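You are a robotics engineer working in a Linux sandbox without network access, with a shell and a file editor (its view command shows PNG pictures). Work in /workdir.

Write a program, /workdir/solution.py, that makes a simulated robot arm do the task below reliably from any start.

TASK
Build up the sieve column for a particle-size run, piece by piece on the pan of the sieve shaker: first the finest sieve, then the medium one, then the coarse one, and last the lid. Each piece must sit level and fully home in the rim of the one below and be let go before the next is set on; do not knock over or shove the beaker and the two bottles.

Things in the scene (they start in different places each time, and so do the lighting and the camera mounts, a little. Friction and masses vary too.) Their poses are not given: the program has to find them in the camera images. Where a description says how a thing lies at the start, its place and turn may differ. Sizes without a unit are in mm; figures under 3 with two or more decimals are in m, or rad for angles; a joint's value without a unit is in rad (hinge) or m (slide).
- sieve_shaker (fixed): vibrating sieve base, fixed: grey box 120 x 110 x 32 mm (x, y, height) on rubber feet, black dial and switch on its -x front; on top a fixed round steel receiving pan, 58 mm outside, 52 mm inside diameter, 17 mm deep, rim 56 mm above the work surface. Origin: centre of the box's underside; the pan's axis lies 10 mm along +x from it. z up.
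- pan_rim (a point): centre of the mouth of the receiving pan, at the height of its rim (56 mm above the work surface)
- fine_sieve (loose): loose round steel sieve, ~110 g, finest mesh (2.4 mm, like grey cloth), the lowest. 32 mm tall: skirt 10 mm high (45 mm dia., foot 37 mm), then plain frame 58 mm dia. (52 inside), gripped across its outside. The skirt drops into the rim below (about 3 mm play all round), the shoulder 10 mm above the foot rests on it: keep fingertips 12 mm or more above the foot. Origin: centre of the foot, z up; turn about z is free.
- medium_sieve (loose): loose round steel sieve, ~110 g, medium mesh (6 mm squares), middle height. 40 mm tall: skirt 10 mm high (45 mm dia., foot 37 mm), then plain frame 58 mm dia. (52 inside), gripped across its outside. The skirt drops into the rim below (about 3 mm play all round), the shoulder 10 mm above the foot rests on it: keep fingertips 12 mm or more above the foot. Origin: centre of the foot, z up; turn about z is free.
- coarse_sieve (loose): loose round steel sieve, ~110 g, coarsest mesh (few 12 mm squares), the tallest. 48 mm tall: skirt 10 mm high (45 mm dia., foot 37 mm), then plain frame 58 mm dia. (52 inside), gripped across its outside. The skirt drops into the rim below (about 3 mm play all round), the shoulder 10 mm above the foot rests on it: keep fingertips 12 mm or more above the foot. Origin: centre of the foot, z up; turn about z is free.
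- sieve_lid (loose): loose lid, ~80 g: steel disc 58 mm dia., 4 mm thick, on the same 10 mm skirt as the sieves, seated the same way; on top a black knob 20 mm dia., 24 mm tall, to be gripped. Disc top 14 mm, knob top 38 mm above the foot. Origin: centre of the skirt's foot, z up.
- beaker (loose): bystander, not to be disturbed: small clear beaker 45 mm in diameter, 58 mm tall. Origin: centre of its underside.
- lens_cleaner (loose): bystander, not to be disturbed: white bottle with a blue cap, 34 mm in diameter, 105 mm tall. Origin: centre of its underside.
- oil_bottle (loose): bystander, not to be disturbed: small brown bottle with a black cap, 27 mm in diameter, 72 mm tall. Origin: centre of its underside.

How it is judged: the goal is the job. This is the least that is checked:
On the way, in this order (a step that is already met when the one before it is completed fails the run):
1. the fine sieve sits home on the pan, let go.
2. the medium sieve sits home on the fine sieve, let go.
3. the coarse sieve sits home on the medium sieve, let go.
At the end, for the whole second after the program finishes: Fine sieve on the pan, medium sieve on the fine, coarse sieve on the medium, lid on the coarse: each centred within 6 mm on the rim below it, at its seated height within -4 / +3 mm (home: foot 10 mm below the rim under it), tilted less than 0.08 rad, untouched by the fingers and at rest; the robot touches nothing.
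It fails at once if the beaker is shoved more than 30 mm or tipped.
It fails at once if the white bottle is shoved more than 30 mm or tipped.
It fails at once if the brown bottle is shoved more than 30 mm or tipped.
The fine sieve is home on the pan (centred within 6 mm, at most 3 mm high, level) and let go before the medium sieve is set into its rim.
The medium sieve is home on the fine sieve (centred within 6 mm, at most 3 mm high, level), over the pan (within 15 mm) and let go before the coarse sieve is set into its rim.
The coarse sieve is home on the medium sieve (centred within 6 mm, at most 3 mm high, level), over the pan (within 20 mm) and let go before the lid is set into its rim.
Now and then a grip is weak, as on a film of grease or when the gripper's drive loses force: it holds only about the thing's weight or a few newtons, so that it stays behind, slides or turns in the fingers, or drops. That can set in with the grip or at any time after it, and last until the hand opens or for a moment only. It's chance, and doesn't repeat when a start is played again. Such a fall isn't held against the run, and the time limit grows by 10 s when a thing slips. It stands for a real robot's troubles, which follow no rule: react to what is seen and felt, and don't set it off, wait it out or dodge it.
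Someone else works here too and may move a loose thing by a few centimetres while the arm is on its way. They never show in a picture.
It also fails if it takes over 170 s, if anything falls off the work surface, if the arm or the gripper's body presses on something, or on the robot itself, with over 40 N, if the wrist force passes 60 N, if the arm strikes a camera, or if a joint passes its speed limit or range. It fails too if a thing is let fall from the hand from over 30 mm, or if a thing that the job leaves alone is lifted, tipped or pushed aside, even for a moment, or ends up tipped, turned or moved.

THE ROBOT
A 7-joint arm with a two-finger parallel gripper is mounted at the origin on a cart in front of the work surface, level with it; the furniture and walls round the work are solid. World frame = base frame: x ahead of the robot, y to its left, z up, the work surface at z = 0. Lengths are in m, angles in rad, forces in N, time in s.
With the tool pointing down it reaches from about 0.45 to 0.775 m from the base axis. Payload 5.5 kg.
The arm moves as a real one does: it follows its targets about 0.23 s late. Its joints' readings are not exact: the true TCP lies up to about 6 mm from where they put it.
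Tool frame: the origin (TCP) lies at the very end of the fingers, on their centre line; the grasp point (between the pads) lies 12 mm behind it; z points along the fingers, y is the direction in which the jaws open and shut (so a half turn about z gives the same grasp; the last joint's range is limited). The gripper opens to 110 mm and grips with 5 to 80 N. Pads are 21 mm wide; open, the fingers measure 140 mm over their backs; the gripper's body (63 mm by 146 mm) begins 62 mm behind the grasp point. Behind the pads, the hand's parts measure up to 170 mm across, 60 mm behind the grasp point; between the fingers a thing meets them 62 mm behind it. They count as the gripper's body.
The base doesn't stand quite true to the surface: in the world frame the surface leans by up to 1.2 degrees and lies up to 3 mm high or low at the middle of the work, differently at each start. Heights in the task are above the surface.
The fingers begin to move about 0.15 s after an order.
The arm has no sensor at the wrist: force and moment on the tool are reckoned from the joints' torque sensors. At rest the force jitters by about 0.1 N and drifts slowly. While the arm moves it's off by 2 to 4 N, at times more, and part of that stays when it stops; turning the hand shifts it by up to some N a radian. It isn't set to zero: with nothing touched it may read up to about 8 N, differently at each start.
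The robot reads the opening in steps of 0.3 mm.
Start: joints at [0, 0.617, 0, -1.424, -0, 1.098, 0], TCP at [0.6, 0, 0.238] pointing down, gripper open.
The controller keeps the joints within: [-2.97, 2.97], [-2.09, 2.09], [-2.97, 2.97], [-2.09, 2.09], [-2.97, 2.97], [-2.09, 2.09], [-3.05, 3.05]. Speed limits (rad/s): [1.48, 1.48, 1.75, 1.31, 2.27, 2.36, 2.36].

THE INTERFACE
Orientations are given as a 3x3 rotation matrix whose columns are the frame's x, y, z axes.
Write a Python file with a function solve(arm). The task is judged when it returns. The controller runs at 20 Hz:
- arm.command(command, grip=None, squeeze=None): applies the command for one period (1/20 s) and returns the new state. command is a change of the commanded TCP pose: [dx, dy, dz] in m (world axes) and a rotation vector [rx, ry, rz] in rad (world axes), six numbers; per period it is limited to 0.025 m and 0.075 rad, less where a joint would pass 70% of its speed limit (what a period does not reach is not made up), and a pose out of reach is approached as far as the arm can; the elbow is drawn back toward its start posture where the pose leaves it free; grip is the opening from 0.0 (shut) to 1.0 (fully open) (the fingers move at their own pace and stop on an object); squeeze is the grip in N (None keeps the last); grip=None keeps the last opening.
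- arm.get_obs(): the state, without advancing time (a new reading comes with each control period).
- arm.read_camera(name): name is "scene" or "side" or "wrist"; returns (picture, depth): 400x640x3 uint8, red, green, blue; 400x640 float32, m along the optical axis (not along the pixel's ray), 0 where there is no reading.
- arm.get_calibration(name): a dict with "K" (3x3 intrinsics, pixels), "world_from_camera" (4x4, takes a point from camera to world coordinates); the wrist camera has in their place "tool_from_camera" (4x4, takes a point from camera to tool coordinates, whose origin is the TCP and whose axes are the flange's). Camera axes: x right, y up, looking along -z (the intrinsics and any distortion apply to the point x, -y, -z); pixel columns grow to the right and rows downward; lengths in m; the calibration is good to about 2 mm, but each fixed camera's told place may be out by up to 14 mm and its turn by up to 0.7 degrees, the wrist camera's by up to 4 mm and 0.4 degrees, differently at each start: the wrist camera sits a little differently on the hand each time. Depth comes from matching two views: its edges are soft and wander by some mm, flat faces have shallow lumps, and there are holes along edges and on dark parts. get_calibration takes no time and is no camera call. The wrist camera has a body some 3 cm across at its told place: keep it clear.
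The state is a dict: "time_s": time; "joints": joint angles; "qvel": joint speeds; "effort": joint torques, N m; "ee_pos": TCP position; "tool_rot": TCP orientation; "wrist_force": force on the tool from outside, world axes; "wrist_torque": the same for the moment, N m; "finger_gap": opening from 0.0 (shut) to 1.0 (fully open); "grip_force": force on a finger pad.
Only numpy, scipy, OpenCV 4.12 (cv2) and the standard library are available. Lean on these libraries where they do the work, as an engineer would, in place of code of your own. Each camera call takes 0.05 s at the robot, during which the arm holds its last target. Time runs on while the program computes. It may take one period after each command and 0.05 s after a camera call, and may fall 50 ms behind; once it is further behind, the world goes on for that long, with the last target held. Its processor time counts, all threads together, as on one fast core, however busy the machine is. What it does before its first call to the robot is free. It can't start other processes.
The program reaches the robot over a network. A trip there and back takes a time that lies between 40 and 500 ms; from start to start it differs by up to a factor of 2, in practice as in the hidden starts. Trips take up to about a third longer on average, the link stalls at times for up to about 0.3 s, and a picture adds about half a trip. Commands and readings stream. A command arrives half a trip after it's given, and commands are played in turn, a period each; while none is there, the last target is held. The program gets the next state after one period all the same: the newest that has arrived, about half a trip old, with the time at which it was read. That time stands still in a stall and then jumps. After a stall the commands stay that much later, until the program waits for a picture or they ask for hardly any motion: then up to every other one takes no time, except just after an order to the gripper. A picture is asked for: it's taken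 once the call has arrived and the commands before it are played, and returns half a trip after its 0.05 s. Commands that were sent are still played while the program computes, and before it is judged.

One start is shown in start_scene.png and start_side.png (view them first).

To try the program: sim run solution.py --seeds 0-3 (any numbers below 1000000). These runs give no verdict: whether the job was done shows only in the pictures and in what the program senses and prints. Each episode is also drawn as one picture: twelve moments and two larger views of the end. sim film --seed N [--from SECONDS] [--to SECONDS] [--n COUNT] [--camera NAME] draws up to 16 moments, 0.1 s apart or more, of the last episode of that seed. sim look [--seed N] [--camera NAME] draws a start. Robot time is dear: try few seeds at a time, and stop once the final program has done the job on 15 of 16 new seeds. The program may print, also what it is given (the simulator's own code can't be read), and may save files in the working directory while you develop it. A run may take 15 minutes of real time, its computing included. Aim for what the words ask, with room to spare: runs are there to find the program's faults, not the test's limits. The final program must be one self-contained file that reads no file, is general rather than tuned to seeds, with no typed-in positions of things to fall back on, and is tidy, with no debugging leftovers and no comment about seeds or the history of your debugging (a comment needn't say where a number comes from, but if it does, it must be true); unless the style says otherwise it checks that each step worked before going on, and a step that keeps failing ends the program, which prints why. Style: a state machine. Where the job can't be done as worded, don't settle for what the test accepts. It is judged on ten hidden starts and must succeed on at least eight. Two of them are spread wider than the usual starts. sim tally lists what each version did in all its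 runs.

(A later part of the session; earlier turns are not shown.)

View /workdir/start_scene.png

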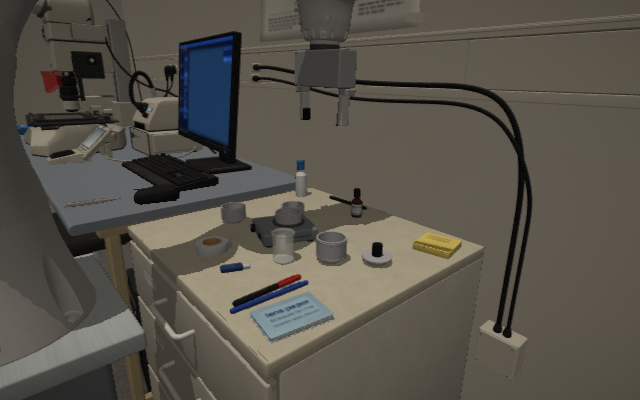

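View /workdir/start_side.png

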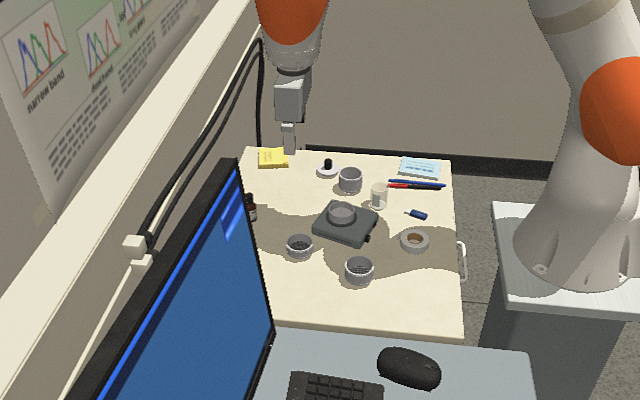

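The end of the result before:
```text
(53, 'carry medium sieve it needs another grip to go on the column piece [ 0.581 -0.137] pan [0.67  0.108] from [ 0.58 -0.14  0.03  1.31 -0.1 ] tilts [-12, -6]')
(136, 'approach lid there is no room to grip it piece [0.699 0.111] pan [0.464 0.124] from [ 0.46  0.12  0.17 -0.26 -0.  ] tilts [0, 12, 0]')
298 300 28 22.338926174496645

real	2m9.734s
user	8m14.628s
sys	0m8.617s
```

```bash
cd /workdir; wc -l solution.py; awk 'length>110' solution.py | wc -l; sed -n 1,480p solution.py
```

```bash
cd /workdir; sed -n '690,$p' solution.py
```

```text
1165 solution.py
0
"""Stack three sieves and a lid on the pan of a sieve shaker.

Every piece is a body of revolution, so it is found by fitting its profile to the
wrist camera's depth.  The piece in the hand and the rim it goes into are measured
in the same picture, which cancels the errors of the joints and the camera mount.

Lengths are in m.  All planning is done in the table frame (z = 0 on the work
surface).  A hand pose is (x, y, z, yaw, tilt): the TCP, the heading of the side
that carries the camera, and a turn about the jaw axis that leans the wrist back.
"""
from collections import Counter
from dataclasses import dataclass
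from enum import Enum, auto
from itertools import product

import cv2
import numpy as np
from scipy.optimize import least_squares
from scipy.spatial import cKDTree
from scipy.spatial.transform import Rotation

MM = 1e-3
UP = np.array([0.0, 0.0, 1.0])

# The robot.
PERIOD = 0.05
FULL_GAP = 110 * MM
PAD_HALF_WIDTH = 10.5 * MM
PAD_LENGTH = 25 * MM
GRASP_DEPTH = 12 * MM           # grasp point behind the TCP
FINGER_THICKNESS = 15 * MM
WRIST_DEPTH = 0.284             # wrist centre behind the TCP
SHOULDER = np.array([0.0, 0.0, 0.36])
UPPER_ARM, FOREARM = 0.42, 0.40

# The pieces.
RADIUS = 29 * MM
SKIRT = 10 * MM

# How the job is done.
TRAVEL_SPEED, NEAR_SPEED, SEAT_SPEED, TURN_SPEED = 0.2, 0.08, 0.025, 1.1
CARRY_SQUEEZE, SEAT_SQUEEZE = 30.0, 5.0
TOUCH_FORCE, FORCE_LIMIT = 3.0, 20.0
CRUISE_HEIGHT = 0.125           # fingertips of the empty hand, above every bystander
PASSING_ROOM = 14 * MM          # under the hand on its way
TRIAL_LIFT = 15 * MM            # after which the grip is looked at
MAX_STACKING_TILT = 0.4         # of the hand that sets a piece on the column
MAX_TURNING_TILT = 1.15         # of the hand that stands a fallen piece up
MAX_SETBACKS = 6                # for one piece
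CABLE_ROOM = np.array([32, 42]) * MM    # kept free before and below the duct on the wall
YAWS = np.radians(np.arange(-150, 151, 15))
SURVEY_POSES = [(0.50, 0.0, 0.26, 0.0, 0.0), (0.52, 0.14, 0.24, 0.0, 0.0),
                (0.52, -0.14, 0.24, 0.0, 0.0), (0.60, 0.0, 0.24, 0.0, 0.0)]

# Top-view grid over the robot's reach.
CELL = 2 * MM
GRID_ORIGIN = np.array([0.25, -0.42])
GRID_SHAPE = (290, 420)


class Setback(Exception):
    """A step did not work; the job goes on from a fresh look."""


class GiveUp(Exception):
    """The job cannot be finished."""


# --------------------------------------------------------------------------- shapes

@dataclass(frozen=True, eq=False)
class Shape:
    name: str
    height: float
    profile: np.ndarray         # (r, z) outline, the material on its left
    grip_width: float = 0.0
    tip_height: float = 0.0     # fingertips above the foot when gripped

    @property
    def carry_clearance(self):
        """Room under the foot, so that a piece sliding in the fingers strikes nothing."""
        return self.height - self.tip_height + 4 * MM


SKIRT_OUTLINE = [(18.5, 0), (22.5, 4), (22.5, 10), (29, 10)]


def sieve(name, height, tip_height):
    outline = SKIRT_OUTLINE + [(29, height), (26, height), (26, 12), (21, 12)]
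    return Shape(name, height * MM, np.array(outline) * MM, 2 * RADIUS, tip_height * MM)


PAN = Shape("pan", 56 * MM, np.array([(29, 42), (29, 56), (26, 56), (26, 39), (0, 39)]) * MM)
LID = Shape("lid", 38 * MM,
            np.array([(0, 0)] + SKIRT_OUTLINE + [(29, 14), (10, 14), (10, 38), (0, 38)]) * MM,
            20 * MM, 18 * MM)
PIECES = [sieve("fine sieve", 32, 15), sieve("medium sieve", 40, 17),
          sieve("coarse sieve", 48, 20), LID]


@dataclass
class Body:
    """A shape at a place: the centre of its foot and the direction of its axis."""
    shape: Shape
    foot: np.ndarray
    axis: np.ndarray

    @property
    def top(self):
        return self.foot + self.shape.height * self.axis

    @property
    def bottom(self):
        return self.outline()[:, 2].min()

    @property
    def summit(self):
        return self.outline()[:, 2].max()

    @property
    def lean(self):
        return np.arccos(np.clip(self.axis[2], -1, 1))

    def lean_along(self, yaw):
        """The lean in the sense of a hand's tilt at this yaw."""
        return np.arctan2(-self.axis[:2] @ [np.cos(yaw), np.sin(yaw)], self.axis[2])

    def moved(self, frame):
        return Body(self.shape, apply(frame, self.foot), frame[:3, :3] @ self.axis)

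    def cylindrical(self, points):
        offset = points - self.foot
        z = offset @ self.axis
        radial = offset - z[:, None] * self.axis
        return np.linalg.norm(radial, axis=1) + 1e-9, z, radial

    def contains(self, points, margin):
        r, z, _ = self.cylindrical(points)
        return (r < RADIUS + margin) & (z > -margin) & (z < self.shape.height + margin)

    def distance(self, points, eye):
        """Distance of each point from the part of the surface that faces the eye."""
        r, z, radial = self.cylindrical(points)
        start = self.shape.profile[:-1]
        dr, dz = np.diff(self.shape.profile, axis=0).T
        pr, pz = r[:, None] - start[:, 0], z[:, None] - start[:, 1]
        along = np.clip((pr * dr + pz * dz) / (dr * dr + dz * dz), 0, 1)
        gap = np.hypot(pr - along * dr, pz - along * dz)
        sight = eye - points
        facing = (np.outer(np.einsum("ij,ij->i", sight, radial) / r, dz)
                  - np.outer(sight @ self.axis, dr))
        return np.where(facing > 0, gap, 1.0).min(axis=1)

    def outline(self):
        """Points round the foot, the shoulder and the top."""
        across = perpendiculars(self.axis)
        angles = np.linspace(0, 2 * np.pi, 16, endpoint=False)
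        ring = np.c_[np.cos(angles), np.sin(angles)] @ across
        return np.vstack([self.foot + z * self.axis + r * ring for r, z in self.shape.profile])


def apply(frame, points):
    return points @ frame[:3, :3].T + frame[:3, 3]


def make_frame(rotation, origin):
    frame = np.eye(4)
    frame[:3, :3], frame[:3, 3] = rotation, origin
    return frame


def perpendiculars(axis):
    first = np.cross(axis, np.eye(3)[np.argmin(np.abs(axis))])
    first /= np.linalg.norm(first)
    return np.array([first, np.cross(axis, first)])


def spread_directions(count):
    """Unit vectors spread evenly over the sphere."""
    z = np.linspace(1, -1, count)
    angles = np.arange(count) * np.pi * (3 - np.sqrt(5))
    return np.c_[np.sqrt(1 - z * z) * np.cos(angles), np.sqrt(1 - z * z) * np.sin(angles), z]


def box_points(xs, ys, zs):
    return np.array(list(product(xs, ys, zs)))


def hand_rotations(poses):
    angles = np.atleast_2d(poses)[:, 3:] * [1, -1]
    return Rotation.from_euler("ZY", angles).as_matrix() * [-1, 1, -1]


def hand_frame(pose):
    return make_frame(hand_rotations(pose)[0], pose[:3])


def place_points(poses, points):
    """Points of the tool frame at each of the poses: (poses, points, 3)."""
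    poses = np.atleast_2d(poses)
    return points @ hand_rotations(poses).transpose(0, 2, 1) + poses[:, None, :3]


def raised(pose, rise):
    return pose + [0, 0, rise, 0, 0]


def wrapped(angle):
    return (angle + np.pi) % (2 * np.pi) - np.pi


def thinned(points, count):
    return points[::max(1, len(points) // count)]


# ----------------------------------------------------------------------- perception

def cells(points):
    index = np.rint((points[..., :2] - GRID_ORIGIN) / CELL).astype(int)
    index = np.clip(index, 0, np.array(GRID_SHAPE) - 1)
    return index[..., 0], index[..., 1]


def height_map(points):
    heights = np.zeros(GRID_SHAPE, np.float32)
    np.maximum.at(heights, cells(points), points[:, 2].astype(np.float32))
    return heights


def ring_share(mask, inner, outer):
    """For each cell, the share of the ring round it that the mask covers."""
    reach = int(outer / CELL) + 1
    r = CELL * np.hypot(*np.mgrid[-reach:reach + 1, -reach:reach + 1])
    kernel = ((r >= inner) & (r <= outer)).astype(np.float32)
    return cv2.filter2D(mask.astype(np.float32), -1, kernel / kernel.sum())


def back_project(depth, intrinsics):
    """Each pixel's point in the camera frame, and which pixels can be trusted.

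    Pixels smeared across a depth edge lie on a surface that is seen edge-on."""
    rows, cols = np.indices(depth.shape, dtype=np.float32)
    focal = intrinsics[0, 0]
    points = np.dstack([(cols - intrinsics[0, 2]) / focal * depth,
                        (intrinsics[1, 2] - rows) / focal * depth, -depth])
    filled = np.where(depth > 0, depth, cv2.medianBlur(depth, 3))
    slope = np.hypot(*np.gradient(filled)) * focal
    return points, (depth > 0) & (slope < 4.0 * depth)


def fit_plane(points, plane):
    """Refine the plane z = a x + b y + c on the points that lie close to it."""
    points = thinned(points, 6000)
    design = np.c_[points[:, :2], np.ones(len(points))]
    for tolerance in (4 * MM, 3 * MM, 2 * MM):
        near = np.abs(design @ plane - points[:, 2]) < tolerance
        if near.sum() < 300:
            break
        plane = np.linalg.lstsq(design[near], points[near, 2], rcond=None)[0]
    return plane


def find_table(points):
    """The nearly level plane close to z = 0 that holds the most points."""
    sample = thinned(points[np.abs(points[:, 2]) < 0.03], 3000)
    centre = np.median(sample[:, :2], axis=0)
    slopes = np.linspace(-0.036, 0.036, 13)
    planes = box_points(slopes, slopes, np.arange(-14, 15, 2) * MM)
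    planes[:, 2] -= planes[:, :2] @ centre
    misfits = np.c_[sample[:, :2], np.ones(len(sample))] @ planes.T - sample[:, 2:]
    return fit_plane(points, planes[np.argmax((np.abs(misfits) < 1.5 * MM).sum(axis=0))])


def mount_error(points, gap):
    """Where the camera sees the open fingers, less where they are (tool frame)."""
    x, y, z = points.T
    shank = (np.abs(x) < 0.02) & (z > -0.05) & (z < -0.033) & (np.abs(np.abs(y) - gap / 2) < 0.025)
    flank = shank & (x > -4 * MM)
    left, right = y[flank & (y > 0)], y[flank & (y < 0)]
    if min(len(left), len(right)) < 20:
        return np.zeros(3)
    dy = (np.median(left) + np.median(right)) / 2
    side = np.abs(y - dy) - gap / 2
    front = shank & (side > 6 * MM) & (side < 12 * MM)
    pad_end = ((np.abs(x) < 7 * MM) & (side > 0.8 * MM) & (side < 2.2 * MM)
               & (np.abs(z + PAD_LENGTH) < 7 * MM))
    dx = np.median(x[front]) + PAD_HALF_WIDTH if front.sum() > 20 else 0.0
    dz = np.median(z[pad_end]) + PAD_LENGTH if pad_end.sum() > 10 else 0.0
    return np.clip([dx, dy, dz], -5 * MM, 5 * MM)


class View:
    """One picture of the wrist camera, as points in the table frame."""

    def __init__(self, depth, intrinsics, mount, hand, gap):
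        self.intrinsics, self.hand, self.camera = intrinsics, hand, hand @ mount
        self.eye = self.camera[:3, 3]
        self.nearest = cv2.erode(cv2.medianBlur(depth, 3), np.ones((5, 5), np.uint8))
        points, trusted = back_project(depth, intrinsics)
        points = apply(mount, points)
        x, y, z = np.abs(points[..., 0]), np.abs(points[..., 1]), points[..., 2]
        body = (z < -0.065) & (x < 0.04) & (y < 0.09)
        fingers = (z < 2 * MM) & (x < 0.014) & (y > gap / 2 - 0.5 * MM) & (y < gap / 2 + 0.019)
        own = cv2.dilate(((body | fingers) & (depth > 0)).astype(np.uint8), np.ones((5, 5), np.uint8))
        points = apply(hand, points[trusted & (own == 0)])
        grid = (points[:, :2] - GRID_ORIGIN) / CELL
        self.points = points[(grid > 0).all(1) & (grid < GRID_SHAPE).all(1)
                             & (np.abs(points[:, 2] - 0.1) < 0.13)]
        self.table = fit_plane(self.points, np.zeros(3))
        self.levelled = self.points - np.outer(self.table_at(self.points), UP)

    def table_at(self, points):
        return points[..., :2] @ self.table[:2] + self.table[2]

    def sees_through(self, points):
        """Which points lie in space that the picture shows to be empty."""
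        x, y, z = apply(np.linalg.inv(self.camera), points).T
        depth = np.maximum(-z, 1e-3)
        col = np.rint(self.intrinsics[0, 2] + self.intrinsics[0, 0] * x / depth).astype(int)
        row = np.rint(self.intrinsics[1, 2] - self.intrinsics[1, 1] * y / depth).astype(int)
        rows, cols = self.nearest.shape
        inside = (row >= 0) & (row < rows) & (col >= 0) & (col < cols)
        return inside & (self.nearest[row.clip(0, rows - 1), col.clip(0, cols - 1)] > depth + 6 * MM)

    def around(self, body, margin):
        return self.points[body.contains(self.points, margin) & (self.levelled[:, 2] > 3 * MM)]

    def refine(self, body, points, upright=False, bands=(5 * MM, 2.5 * MM)):
        """Fit the body to the points, starting from where it is."""
        for band in bands:
            near = thinned(points[body.distance(points, self.eye) < band], 700)
            if len(near) < 30:
                break
            across = perpendiculars(body.axis)

            def shifted(step, start=body, across=across):
                axis = start.axis if upright else start.axis + step[3:] @ across * MM / RADIUS
                axis = axis / np.linalg.norm(axis)
                return Body(start.shape, start.top + step[:3] * MM - start.shape.height * axis, axis)

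            def misfit(step, near=near, shifted=shifted):
                return np.minimum(shifted(step).distance(near, self.eye), 12 * MM) / MM

            fit = least_squares(misfit, np.zeros(3 if upright else 5), loss="cauchy",
                                f_scale=band / (4 * MM), ftol=1e-3, max_nfev=12)
            body = shifted(fit.x)
        return body

    def support(self, body, points, softness=1.5 * MM):
        """How many of the points lie on the body's surface, softly counted."""
        return np.exp(-(body.distance(points, self.eye) / softness) ** 2).sum()

    def find_upright(self, shape, base=0.0, near=None, within=0.06, need=0.6):
        """The shape standing with its foot at height base, or None."""
        def level(height):
            mask = np.zeros(GRID_SHAPE, np.uint8)
            mask[cells(self.levelled[np.abs(self.levelled[:, 2] - height) < 3.5 * MM])] = 1
            return cv2.dilate(mask, np.ones((2, 2), np.uint8))

        top = base + shape.height
        heights = height_map(self.levelled)
        if shape is LID:
            disc = level(base + 14 * MM)
            score = (ring_share(disc, 13 * MM, 28 * MM) - 0.5 * ring_share(disc, 32 * MM, 35 * MM))
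            score *= np.minimum(1, 2.5 * ring_share(level(top), 0, 10 * MM))
        else:
            score = (ring_share(level(top), 26 * MM, RADIUS)
                     - ring_share(heights > top - 10 * MM, 0, 19 * MM))
        score -= 3 * ring_share(heights > top + 4.5 * MM, 24 * MM, 31 * MM)
        places = np.moveaxis(np.indices(GRID_SHAPE), 0, -1) * CELL + GRID_ORIGIN
        if near is not None:
            score[np.linalg.norm(places - near[:2], axis=-1) > within] = 0
        best = np.unravel_index(np.argmax(score), GRID_SHAPE)
        if score[best] < need:
            return None
        body = Body(shape, np.r_[places[best], base + self.table_at(places[best])], UP)
        return self.refine(body, self.around(body, 8 * MM), upright=True)

    def track(self, body):
        """A body that still lies about where it was, even if partly hidden; or None."""
        points = self.around(body, 5 * MM)
        found = self.refine(body, points)
        good = (self.support(found, points) > max(200, 0.5 * len(points))
                and self.sees_through(found.outline()).mean() < 0.05)
        return found if good else None

    def find_fallen(self, shape, background):
        """The shape lying in any attitude, among what stands out of the background heights."""
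        fresh = self.points[self.levelled[:, 2] > background[cells(self.levelled)] + 4 * MM]
        mask = np.zeros(GRID_SHAPE, np.uint8)
        mask[cells(fresh)] = 1
        mask = cv2.morphologyEx(mask, cv2.MORPH_CLOSE, np.ones((7, 7), np.uint8))
        count, labels, stats, _ = cv2.connectedComponentsWithStats(mask)
        areas = stats[:, cv2.CC_STAT_AREA] * CELL ** 2
        sizes = stats[:, [cv2.CC_STAT_WIDTH, cv2.CC_STAT_HEIGHT]].max(axis=1) * CELL
        blobs = [label for label in range(1, count) if areas[label] > 6e-4 and 0.04 < sizes[label] < 0.1]
        for label in sorted(blobs, key=lambda label: -areas[label])[:3]:
            body = self.fit_any_attitude(shape, fresh[labels[cells(fresh)] == label])
            if body is not None:
                return body
        return None

    def fit_any_attitude(self, shape, points):
        sample = thinned(points, 150)
        low, high = np.percentile(points, [1, 99], axis=0)
        guesses = []
        for axis in spread_directions(120):
            outline = Body(shape, np.zeros(3), axis).outline()
            foot = np.r_[(low + high - outline.min(0) - outline.max(0))[:2] / 2,
                         high[2] - outline[:, 2].max()]
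            shifts = box_points([-6, 0, 6], [-6, 0, 6], [0]) * MM
            guesses.append(max(((self.support(body, sample, 3 * MM), body)
                                for body in (Body(shape, foot + shift, axis) for shift in shifts)),
                               key=lambda scored: scored[0]))
        guesses.sort(key=lambda scored: -scored[0])
        fits = [self.refine(body, thinned(points, 400), bands=np.array([10, 5, 2.5]) * MM)
                for _, body in guesses[:10]]
        scores = [self.support(body, points) / len(points) - 2 * self.sees_through(body.outline()).mean()
                  - (body.bottom < -4 * MM) for body in fits]
        return fits[np.argmax(scores)] if max(scores) > 0.5 else None

    def find_rim(self, body, over):
        """A standing body from the arc of it that shows under the piece held over it."""
        points = self.around(body, 6 * MM)
        points = points[~over.contains(points, 1.5 * MM) & (points[:, 2] > body.top[2] - 12 * MM)]
        found = self.refine(body, points, upright=True)
        good = self.support(found, points) > 80 and np.linalg.norm(found.foot - body.foot) < 8 * MM
        return found if good else None

    def find_held(self, held):
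        """The piece between the fingers (tool frame), allowing for a slide and a turn."""
        pivot = np.array([0, 0, -GRASP_DEPTH / 2])
        guesses = []
        for slide, turn in product(np.arange(-9, 19, 3) * MM, np.radians(np.arange(-40, 41, 8))):
            rotation = Rotation.from_euler("y", turn).as_matrix()
            turned = held.moved(make_frame(rotation, pivot - rotation @ pivot)).moved(self.hand)
            guesses.append(Body(held.shape, turned.foot - slide * UP, turned.axis))
        points = self.around(held.moved(self.hand), 20 * MM)
        if len(points) < 300:
            return None
        sample = thinned(points, 400)
        body = self.refine(max(guesses, key=lambda guess: self.support(guess, sample)), points)
        found = body.moved(np.linalg.inv(self.hand))
        if self.support(body, points) < 600 or abs(found.top[1]) > 5 * MM:
            return None
        return found


# ------------------------------------------------------------------------- planning

def voxels(points, size):
    """One point of each occupied voxel, and how many there were in it."""
    keys = np.floor(points / size).astype(np.int64) @ [1 << 24, 1 << 12, 1]
    _, first, counts = np.unique(keys, return_index=True, return_counts=True)
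    return points[first], counts


def overhang_corner(clouds):
    """(x, z) of the lower front edge of what juts out of the wall ahead.

    The cables that run along it are too thin and dark for the cameras' depth,
    so room is left for them."""
    corners = []
    for points in clouds:
        wall = points[np.abs(points[:, 1]) < 0.3]
        if len(wall):
            jutting = wall[wall[:, 0] < np.percentile(wall[:, 0], 80) - 0.035]
            if len(jutting) > 200:
                corners.append((np.median(jutting[:, 0]), np.percentile(jutting[:, 2], 5)))
    return np.mean(corners, axis=0) - CABLE_ROOM if corners else np.full(2, np.inf)


class Space:
    """What is known to stand in the robot's way, and the ways round it."""

    def __init__(self, room_clouds, camera_place):
        points, counts = voxels(np.vstack(room_clouds), 0.01)
        self.room = cKDTree(points[counts >= 6])
        self.overhang = overhang_corner(room_clouds)
        self.clutter = np.zeros((0, 3))
```

```text
        steps = np.diff(path, axis=0)
        times = np.max([np.linalg.norm(steps[:, :3], axis=1) / speed, np.abs(steps[:, 3]) / TURN_SPEED,
                        2 * np.abs(steps[:, 4]) / TURN_SPEED], axis=0)
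        times = np.r_[0, np.cumsum(times + 1e-6)]
        window = np.hanning(10)[1:-1]
        ticks = np.arange(2 - len(window), np.ceil(times[-1] / PERIOD) + len(window)) * PERIOD
        smooth = [np.convolve(np.interp(ticks, times, values), window / window.sum(), "valid")
                  for values in path.T]
        for self.pose in np.transpose(smooth):
            self.step()
            watch()

    def move(self, path, speed, watch=lambda: None, pressing=False):
        """Follow the path and wait for the arm; watch() may raise to break off."""
        path = np.atleast_2d(path)
        for _ in range(3):
            self.stream(path, speed, watch)
            deadline = self.obs["time_s"] + (0.9 if pressing else 1.8)
            while self.lag() > (0.3 if pressing else 0.8) * MM and self.obs["time_s"] < deadline:
                self.step()
                watch()
            if pressing or self.lag() < 1.5 * MM:
                return
            self.resume_from_measured()
            path, speed = path[-1:], NEAR_SPEED
        raise Setback("the arm does not reach its target")

    def recoil(self):
        """Pull the target at once to above where the hand was last felt to be."""
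        height = max(self.pose[2], apply(np.linalg.inv(self.table), self.obs["ee_pos"])[2]) + 8 * MM
        while self.pose[2] < height:
            self.pose = raised(self.pose, 6 * MM)
            self.step()
        self.move(self.pose, NEAR_SPEED)

    def resume_from_measured(self):
        """Take up the true pose after the controller has cut commands short."""
        self.commanded = self.measured()
        hand = np.linalg.inv(self.table) @ self.commanded
        yaw = np.arctan2(-hand[0, 1], hand[1, 1])
        self.pose = np.r_[hand[:3, 3], yaw, np.arctan2(-hand[2, 0], -hand[2, 2])]

    def jaws(self, opening):
        """Open or shut the fingers and wait until they have arrived or grip something."""
        self.opening = opening
        deadline = self.obs["time_s"] + 2.5
        gaps = []
        while self.obs["time_s"] < deadline and abs(self.gap - opening) > 1.5 * MM:
            self.step()
            gaps.append(self.gap if self.gripping else np.nan)
            if opening == 0 and len(gaps) >= 5 and np.ptp(gaps[-5:]) < 0.5 * MM:
                break

    def force_watch(self):
        """A watch that breaks a motion off when the hand runs into something."""
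        rest = self.obs["wrist_force"].copy()

        def watch():
            if np.linalg.norm(self.obs["wrist_force"] - rest) > FORCE_LIMIT:
                raise Setback("the hand ran into something")
        return watch


# -------------------------------------------------------------------- state machine

class State(Enum):
    SURVEY = auto()
    APPROACH = auto()
    GRASP = auto()
    LIFT = auto()
    CARRY = auto()
    SEAT = auto()
    RELEASE = auto()
    VERIFY = auto()
    SET_DOWN = auto()
    RECOVER = auto()
    FINISH = auto()
    DONE = auto()


class Job:
    """Each state is the method of its name, which returns the next state."""

    def __init__(self, arm):
        self.robot = Robot(arm)
        self.view = self.robot.calibrate()
        self.space = Space(self.robot.scan_room(), self.robot.mount[:3, 3])
        self.space.update(self.view, holding=False)
        self.seen = {}          # shape -> where it was last seen lying
        self.column = []        # the pan and the pieces that are home on it
        self.held = None        # the piece in the hand, in the tool frame
        self.grasp_pose = None
        self.background = None  # heights of all but the piece, as of the latest grip
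        self.setbacks = Counter()

    def run(self):
        state = State.SURVEY
        while state is not State.DONE:
            try:
                state = getattr(self, state.name.lower())()
            except Setback as setback:
                self.note_setback(f"{state.name}: {setback}")
                state = State.RECOVER

    def say(self, text):
        print(f"[{self.robot.obs['time_s']:5.1f} s] {text}")

    def note_setback(self, reason):
        self.say(f"{self.piece.name}: {reason}")
        self.setbacks[self.piece] += 1
        if self.setbacks[self.piece] > MAX_SETBACKS:
            raise GiveUp(f"the {self.piece.name} keeps failing ({reason})")

    @property
    def piece(self):
        return PIECES[min(max(len(self.column) - 1, 0), len(PIECES) - 1)]

    @property
    def seat_point(self):
        """Where the foot of the next piece belongs."""
        return self.column[-1].top - SKIRT * UP

    @property
    def seat_height(self):
        """The height of that foot above the table, by the pieces' sizes."""
        return sum(body.shape.height - SKIRT for body in self.column)

    def look(self):
        self.view = self.robot.look()
        self.space.update(self.view, holding=self.held is not None)
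        return self.view

    def travel(self, goal, watch=lambda: None):
        gap = max(self.robot.gap, self.robot.opening)
        path, speed = self.space.route(self.robot.pose, np.array(goal), gap, self.held)
        self.robot.move(path, speed, watch)

    def check_grip(self):
        if abs(self.robot.gap - self.piece.grip_width) > 5 * MM or not self.robot.gripping:
            raise Setback("it is not between the fingers")

    def measure_held(self):
        """Look at the piece in the hand; returns it in the table frame."""
        held = self.look().find_held(self.held)
        self.check_grip()
        if held is None:
            raise Setback("it cannot be seen in the hand")
        self.held = held
        return held.moved(self.view.hand)

    # Choosing poses.

    @staticmethod
    def pose_holding(held, foot, yaw):
        """The pose at this yaw that holds a piece upright with its foot at the point."""
        tilt = -held.moved(hand_frame(np.zeros(5))).lean_along(0.0)
        pose = np.array([0, 0, 0, yaw, tilt])
        pose[:3] = foot - apply(hand_frame(pose), held.foot)
        return pose

    def pose_resting(self, place, yaw):
        """The pose that rests the held piece on the table: upright, or else on its side."""
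        tilt = self.pose_holding(self.held, place, yaw)[4]
        if abs(tilt) > MAX_TURNING_TILT + 0.1:
            tilt -= np.sign(tilt) * np.pi / 2
        pose = np.array([0, 0, 0, yaw, tilt])
        body = self.held.moved(hand_frame(pose))
        pose[:3] = place - np.r_[(body.foot + body.top)[:2] / 2, body.bottom]
        return pose

    @staticmethod
    def pose_gripping(body, yaw, tilt):
        pose = np.array([0, 0, 0, yaw, tilt])
        skew = abs(wrapped(tilt - body.lean_along(yaw)))
        along = body.shape.tip_height + GRASP_DEPTH + 8 * MM * min(skew, 0.3)
        if skew > MAX_TURNING_TILT:
            along = (SKIRT + body.shape.height) / 2
        pose[:3] = body.foot + along * body.axis + GRASP_DEPTH * hand_frame(pose)[:3, 2]
        pose[2] = max(pose[2], body.bottom + 5 * MM + PAD_HALF_WIDTH * abs(np.sin(tilt)))
        return pose

    def choose_placing(self, held, start):
        """Cost and pose of the best way to set a piece so held on the column."""
        poses = np.array([self.pose_holding(held, self.seat_point, yaw) for yaw in YAWS])
        width = held.shape.grip_width
        costs = self.space.pose_costs(poses, width, width + 16 * MM, self.column[-1])
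        costs += self.space.passage_costs(start, poses) + 0.5 * np.abs(YAWS - start[3]) + 0.2 * np.abs(YAWS)
        return costs.min(), poses[np.argmin(costs)]

    def choose_parking(self):
        """The nearest good pose in which to rest the held piece on the table."""
        start = self.robot.pose
        spots = self.space.free_spots()
        spots = spots[np.argsort(np.linalg.norm(spots - start[:2], axis=1))[:180:3]]
        turns = [self.pose_resting(np.zeros(3), yaw) for yaw in YAWS]
        poses = np.array([pose + np.r_[spot, 0, 0, 0] for spot, pose in product(spots, turns)])
        if len(poses):
            width = self.piece.grip_width
            # A piece on its side is best reached with its axis across the table, pointing inward.
            axes = hand_rotations(poses) @ self.held.axis
            costs = (self.space.pose_costs(poses, width, width + 16 * MM)
                     + self.space.passage_costs(start, poses)
                     + 10 * np.linalg.norm(poses[:, :2] - start[:2], axis=1)
                     + 0.5 * np.abs(poses[:, 3] - start[3])
                     + 4 * np.abs(axes[:, 0]) + 5 * axes[:, 1] * poses[:, 1])
            if np.isfinite(costs.min()):
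                return poses[np.argmin(costs)]
        raise GiveUp(f"there is nowhere to put the {self.piece.name} down")

    def standing_grasps(self, body):
        """Poses that grip a standing piece, and the cost of placing it so held."""
        poses, costs = [], []
        for tilt in np.radians([-12, -6, 0, 6, 12, 18]):
            pose = self.pose_gripping(body, 0.0, tilt)
            placing, _ = self.choose_placing(body.moved(np.linalg.inv(hand_frame(pose))), pose)
            for yaw in YAWS:
                poses.append(self.pose_gripping(body, yaw, tilt))
                costs.append(4 * abs(tilt) + min(placing, 20))
        return np.array(poses), np.array(costs)

    def fallen_grasps(self, body):
        """Poses that grip a leaning piece across its axis, and the cost of righting it.

        A sieve that cannot be stood up with one grip is first laid on its side."""
        poses, costs = [], []
        for yaw in np.radians(np.arange(-170, 171, 5)):
            if abs(body.axis[:2] @ [-np.sin(yaw), np.cos(yaw)]) > 0.07:
                continue
            for tilt in np.radians(np.arange(-60, 61, 10)):
                skew = wrapped(tilt - body.lean_along(yaw))
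                if abs(skew) < MAX_TURNING_TILT:
                    cost = 3 * abs(skew) + (skew < -MAX_STACKING_TILT)
                elif body.shape is not LID and abs(skew) < np.pi / 2 + MAX_TURNING_TILT:
                    cost = 14 + 3 * abs(abs(skew) - np.pi / 2)
                else:
                    continue
                poses.append(self.pose_gripping(body, yaw, tilt))
                costs.append(cost + abs(tilt))
        if not poses:
            raise Setback("it lies on its knob and cannot be gripped")
        return np.array(poses), np.array(costs)

    def choose_grasp(self, body):
        """The pose and the opening that leave most room round the hand."""
        poses, costs = self.standing_grasps(body) if body.lean == 0 else self.fallen_grasps(body)
        turns = np.abs(poses[:, 3:] - self.robot.pose[3:]).sum(axis=1)
        costs += 0.5 * turns + 0.2 * np.abs(poses[:, 3])
        width = body.shape.grip_width
        openings = width + np.array([32, 20, 12]) * MM
        costs = np.array([costs + penalty + self.space.pose_costs(poses, width, opening, body)
                          for opening, penalty in zip(openings, (0, 0.6, 2.0))])
        if not np.isfinite(costs.min()):
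            raise Setback("there is no room to grip it")
        which, best = np.unravel_index(np.argmin(costs), costs.shape)
        return poses[best], openings[which]

    # Finding things.

    def find_piece(self, near=None):
        """The piece that is due in the latest picture, standing or fallen; or None."""
        view = self.view
        body = view.find_upright(self.piece, near=near, within=0.08, need=0.6 if near is None else 0.5)
        if body is not None:
            free = view.refine(body, view.around(body, 6 * MM))
            return free if free.lean > 0.1 else body
        return None if self.background is None else view.find_fallen(self.piece, self.background)

    def find_again(self, body):
        """The piece in a new picture; it may have been moved by a few centimetres."""
        view = self.look()
        found = (view.track(body) if body.lean > 0.1 else None) or self.find_piece(near=body.foot)
        if found is None:
            raise Setback("it is no longer where it was")
        self.seen[self.piece] = found
        return found

    def find_home(self):
        """The current piece if the latest picture shows it home on the column."""
        body = self.view.find_upright(self.piece, self.seat_height, self.seat_point, 0.01, need=0.45)
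        if body is None:
            return None
        body = self.view.refine(body, self.view.around(body, 6 * MM))
        offset = body.foot - self.seat_point
        self.say(f"{self.piece.name} on the column: {np.hypot(*offset[:2]) / MM:.1f} mm off centre, "
                 f"{offset[2] / MM:+.1f} mm high, leaning {body.lean:.3f} rad")
        if np.hypot(*offset[:2]) > 7 * MM or abs(offset[2]) > 3 * MM or body.lean > 0.06:
            return None
        return Body(body.shape, body.top - body.shape.height * UP, UP)

    def take_stock(self):
        """Note whatever is still needed and shows in the latest picture."""
        for shape in [PAN] * (not self.column) + PIECES[PIECES.index(self.piece):]:
            body = self.find_piece() if shape is self.piece else self.view.find_upright(shape)
            if body is not None:
                self.seen[shape] = body

    # The states.

    def survey(self):
        """Look over the table until the pan and the piece that is due have been seen."""
        self.take_stock()
        for pose in SURVEY_POSES:
            self.travel(pose)
            self.look()
            self.take_stock()
            if PAN in self.seen and self.piece in self.seen:
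                self.column = self.column or [self.seen[PAN]]
                return State.APPROACH
        raise Setback(f"the {self.piece.name if PAN in self.seen else 'pan'} cannot be found")

    def approach(self):
        """Come above the piece and then close to it, following it if it has been moved."""
        robot, body = self.robot, self.seen[self.piece]
        pose, robot.opening = self.choose_grasp(body)
        self.travel(self.space.viewpoint(pose, max(CRUISE_HEIGHT, body.summit + 0.03)))
        body = self.find_again(body)
        for _ in range(3):
            pose, robot.opening = self.choose_grasp(body)
            self.travel(np.r_[pose[:2], body.summit + 12 * MM, pose[3:]])
            before, body = body, self.find_again(body)
            if np.linalg.norm(body.foot - before.foot) < 5 * MM and body.axis @ before.axis > 0.99:
                self.grasp_pose = self.pose_gripping(body, *pose[3:])
                return State.GRASP
        raise Setback("it does not stay in one place")

    def grasp(self):
        robot, pose = self.robot, self.grasp_pose
        robot.move([np.r_[pose[:2], robot.pose[2], pose[3:]], pose], NEAR_SPEED, robot.force_watch())
        robot.squeeze = CARRY_SQUEEZE
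        robot.jaws(0.0)
        self.check_grip()
        body = self.seen.pop(self.piece)
        self.space.forget(body)
        self.background, = self.space.heights([4 * MM])
        self.held = body.moved(np.linalg.inv(hand_frame(pose)))
        return State.LIFT

    def lift(self):
        """Raise the piece a little and see that it has come along."""
        expected = self.held
        self.robot.move(raised(self.robot.pose, TRIAL_LIFT), NEAR_SPEED, self.check_grip)
        self.measure_held()
        slide = np.linalg.norm((self.held.foot - expected.foot)[[0, 2]])
        if slide > 5 * MM:
            self.note_setback(f"it slid {slide / MM:.0f} mm in the fingers")
            return State.SET_DOWN
        if self.robot.obs["grip_force"] < CARRY_SQUEEZE / 2:
            self.note_setback("the grip is weak")
            return State.SET_DOWN
        return State.CARRY

    def carry(self):
        cost, pose = self.choose_placing(self.held, self.robot.pose)
        if abs(pose[4]) > MAX_STACKING_TILT or not np.isfinite(cost):
            self.note_setback("it needs another grip to go on the column")
            return State.SET_DOWN
        self.travel(raised(pose, SKIRT + self.piece.carry_clearance), self.check_grip)
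        return State.SEAT

    def seat(self):
        """Line the piece up with the rim under it and lower it home."""
        robot = self.robot
        body = self.measure_held()
        # A leaning hand hides the rim; it then stays where it was last measured.
        self.column[-1] = self.view.find_rim(self.column[-1], body) or self.column[-1]
        home = self.pose_holding(self.held, self.seat_point, robot.pose[3])
        above = raised(home, SKIRT + 6 * MM)
        robot.move([np.r_[home[:2], max(robot.pose[2], above[2]), home[3:]], above],
                   SEAT_SPEED, self.check_grip)
        self.lower_to_touch(home)
        body = self.measure_held()
        proud = body.foot[2] - self.seat_point[2]
        if proud < 2.5 * MM and body.lean < 0.08:
            return State.RELEASE
        self.note_setback(f"it stands {proud / MM:.0f} mm proud, leaning {body.lean:.2f} rad")
        robot.squeeze = CARRY_SQUEEZE
        robot.move(raised(robot.pose, SKIRT + self.piece.carry_clearance - proud), NEAR_SPEED,
                   self.check_grip)
        return State.SEAT

    def lower_to_touch(self, pose):
        """Lower the piece until it is felt to rest; the light grip limits the force."""
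        robot = self.robot
        robot.squeeze = SEAT_SQUEEZE
        rest, check_force = robot.obs["wrist_force"][2], robot.force_watch()

        def watch():
            check_force()
            self.check_grip()

        for extra in (0.0, 1 * MM, 2 * MM):
            robot.move(raised(pose, -extra), SEAT_SPEED, watch, pressing=True)
            if robot.obs["wrist_force"][2] - rest > TOUCH_FORCE:
                return

    def release(self):
        self.let_go()
        return State.VERIFY

    def let_go(self):
        """Open the fingers and draw them up clear of the piece."""
        robot = self.robot
        top = self.held.moved(hand_frame(robot.pose)).summit
        robot.jaws(self.piece.grip_width + 16 * MM)
        self.held = None
        robot.move(raised(robot.pose, max(0, top + 25 * MM - robot.pose[2])), 1.5 * NEAR_SPEED)

    def verify(self):
        self.look()
        body = self.find_home()
        if body is None:
            raise Setback("it is not home")
        return self.next_piece(body)

    def next_piece(self, body):
        self.column.append(body)
        if len(self.column) > len(PIECES):
            return State.FINISH
        return State.APPROACH if self.piece in self.seen else State.SURVEY

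    def set_down(self):
        """Rest the piece on the table, to take a new grip on it."""
        robot = self.robot
        body = self.held.moved(hand_frame(robot.pose))
        pose = self.pose_resting(np.r_[body.foot[:2], 0.0], robot.pose[3])
        heights, = self.space.heights([4 * MM])
        blocked = self.space.headroom(pose, self.held.outline(), heights)[0] < -2 * MM
        if blocked or body.lean > 0.2 or body.bottom > 2 * TRIAL_LIFT:
            pose = self.choose_parking()
            self.travel(raised(pose, self.piece.carry_clearance), self.check_grip)
            body = self.measure_held()
        centre = (body.foot + body.top) / 2
        pose = self.pose_resting(np.r_[centre[:2], self.view.table_at(centre)], pose[3])
        robot.move(raised(pose, 5 * MM), NEAR_SPEED, self.check_grip)
        self.lower_to_touch(pose)
        body = self.held.moved(hand_frame(pose))
        self.let_go()
        self.find_again(body)
        return State.APPROACH

    def recover(self):
        """Free the hand and find out where the piece has got to."""
        robot = self.robot
        if self.held is None and robot.opening == 0:
            robot.jaws(min(FULL_GAP, robot.gap + 16 * MM))
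        robot.recoil()
        if self.held is not None and robot.gap > 5 * MM and robot.gripping:
            robot.squeeze = CARRY_SQUEEZE
            held = self.look().find_held(self.held)
            self.held = held or self.held
            return State.CARRY if held and self.setbacks[self.piece] == 1 else State.SET_DOWN
        dropped, self.held = self.held is not None, None
        robot.move(raised(robot.pose, 0.03), TRAVEL_SPEED)
        robot.jaws(2 * RADIUS + 32 * MM)
        self.look()
        self.travel(self.space.viewpoint(robot.pose, max(CRUISE_HEIGHT, robot.pose[2])))
        self.seen.pop(self.piece, None)
        self.look()
        if not self.column:
            return State.SURVEY
        body = self.find_home()
        if body is not None:
            return self.next_piece(body)
        self.take_stock()
        return State.APPROACH if dropped and self.piece in self.seen else State.SURVEY

    def finish(self):
        self.say("the column is complete")
        return State.DONE


def solve(arm):
    try:
        Job(arm).run()
    except GiveUp as reason:
        print(f"Giving up: {reason}")
```

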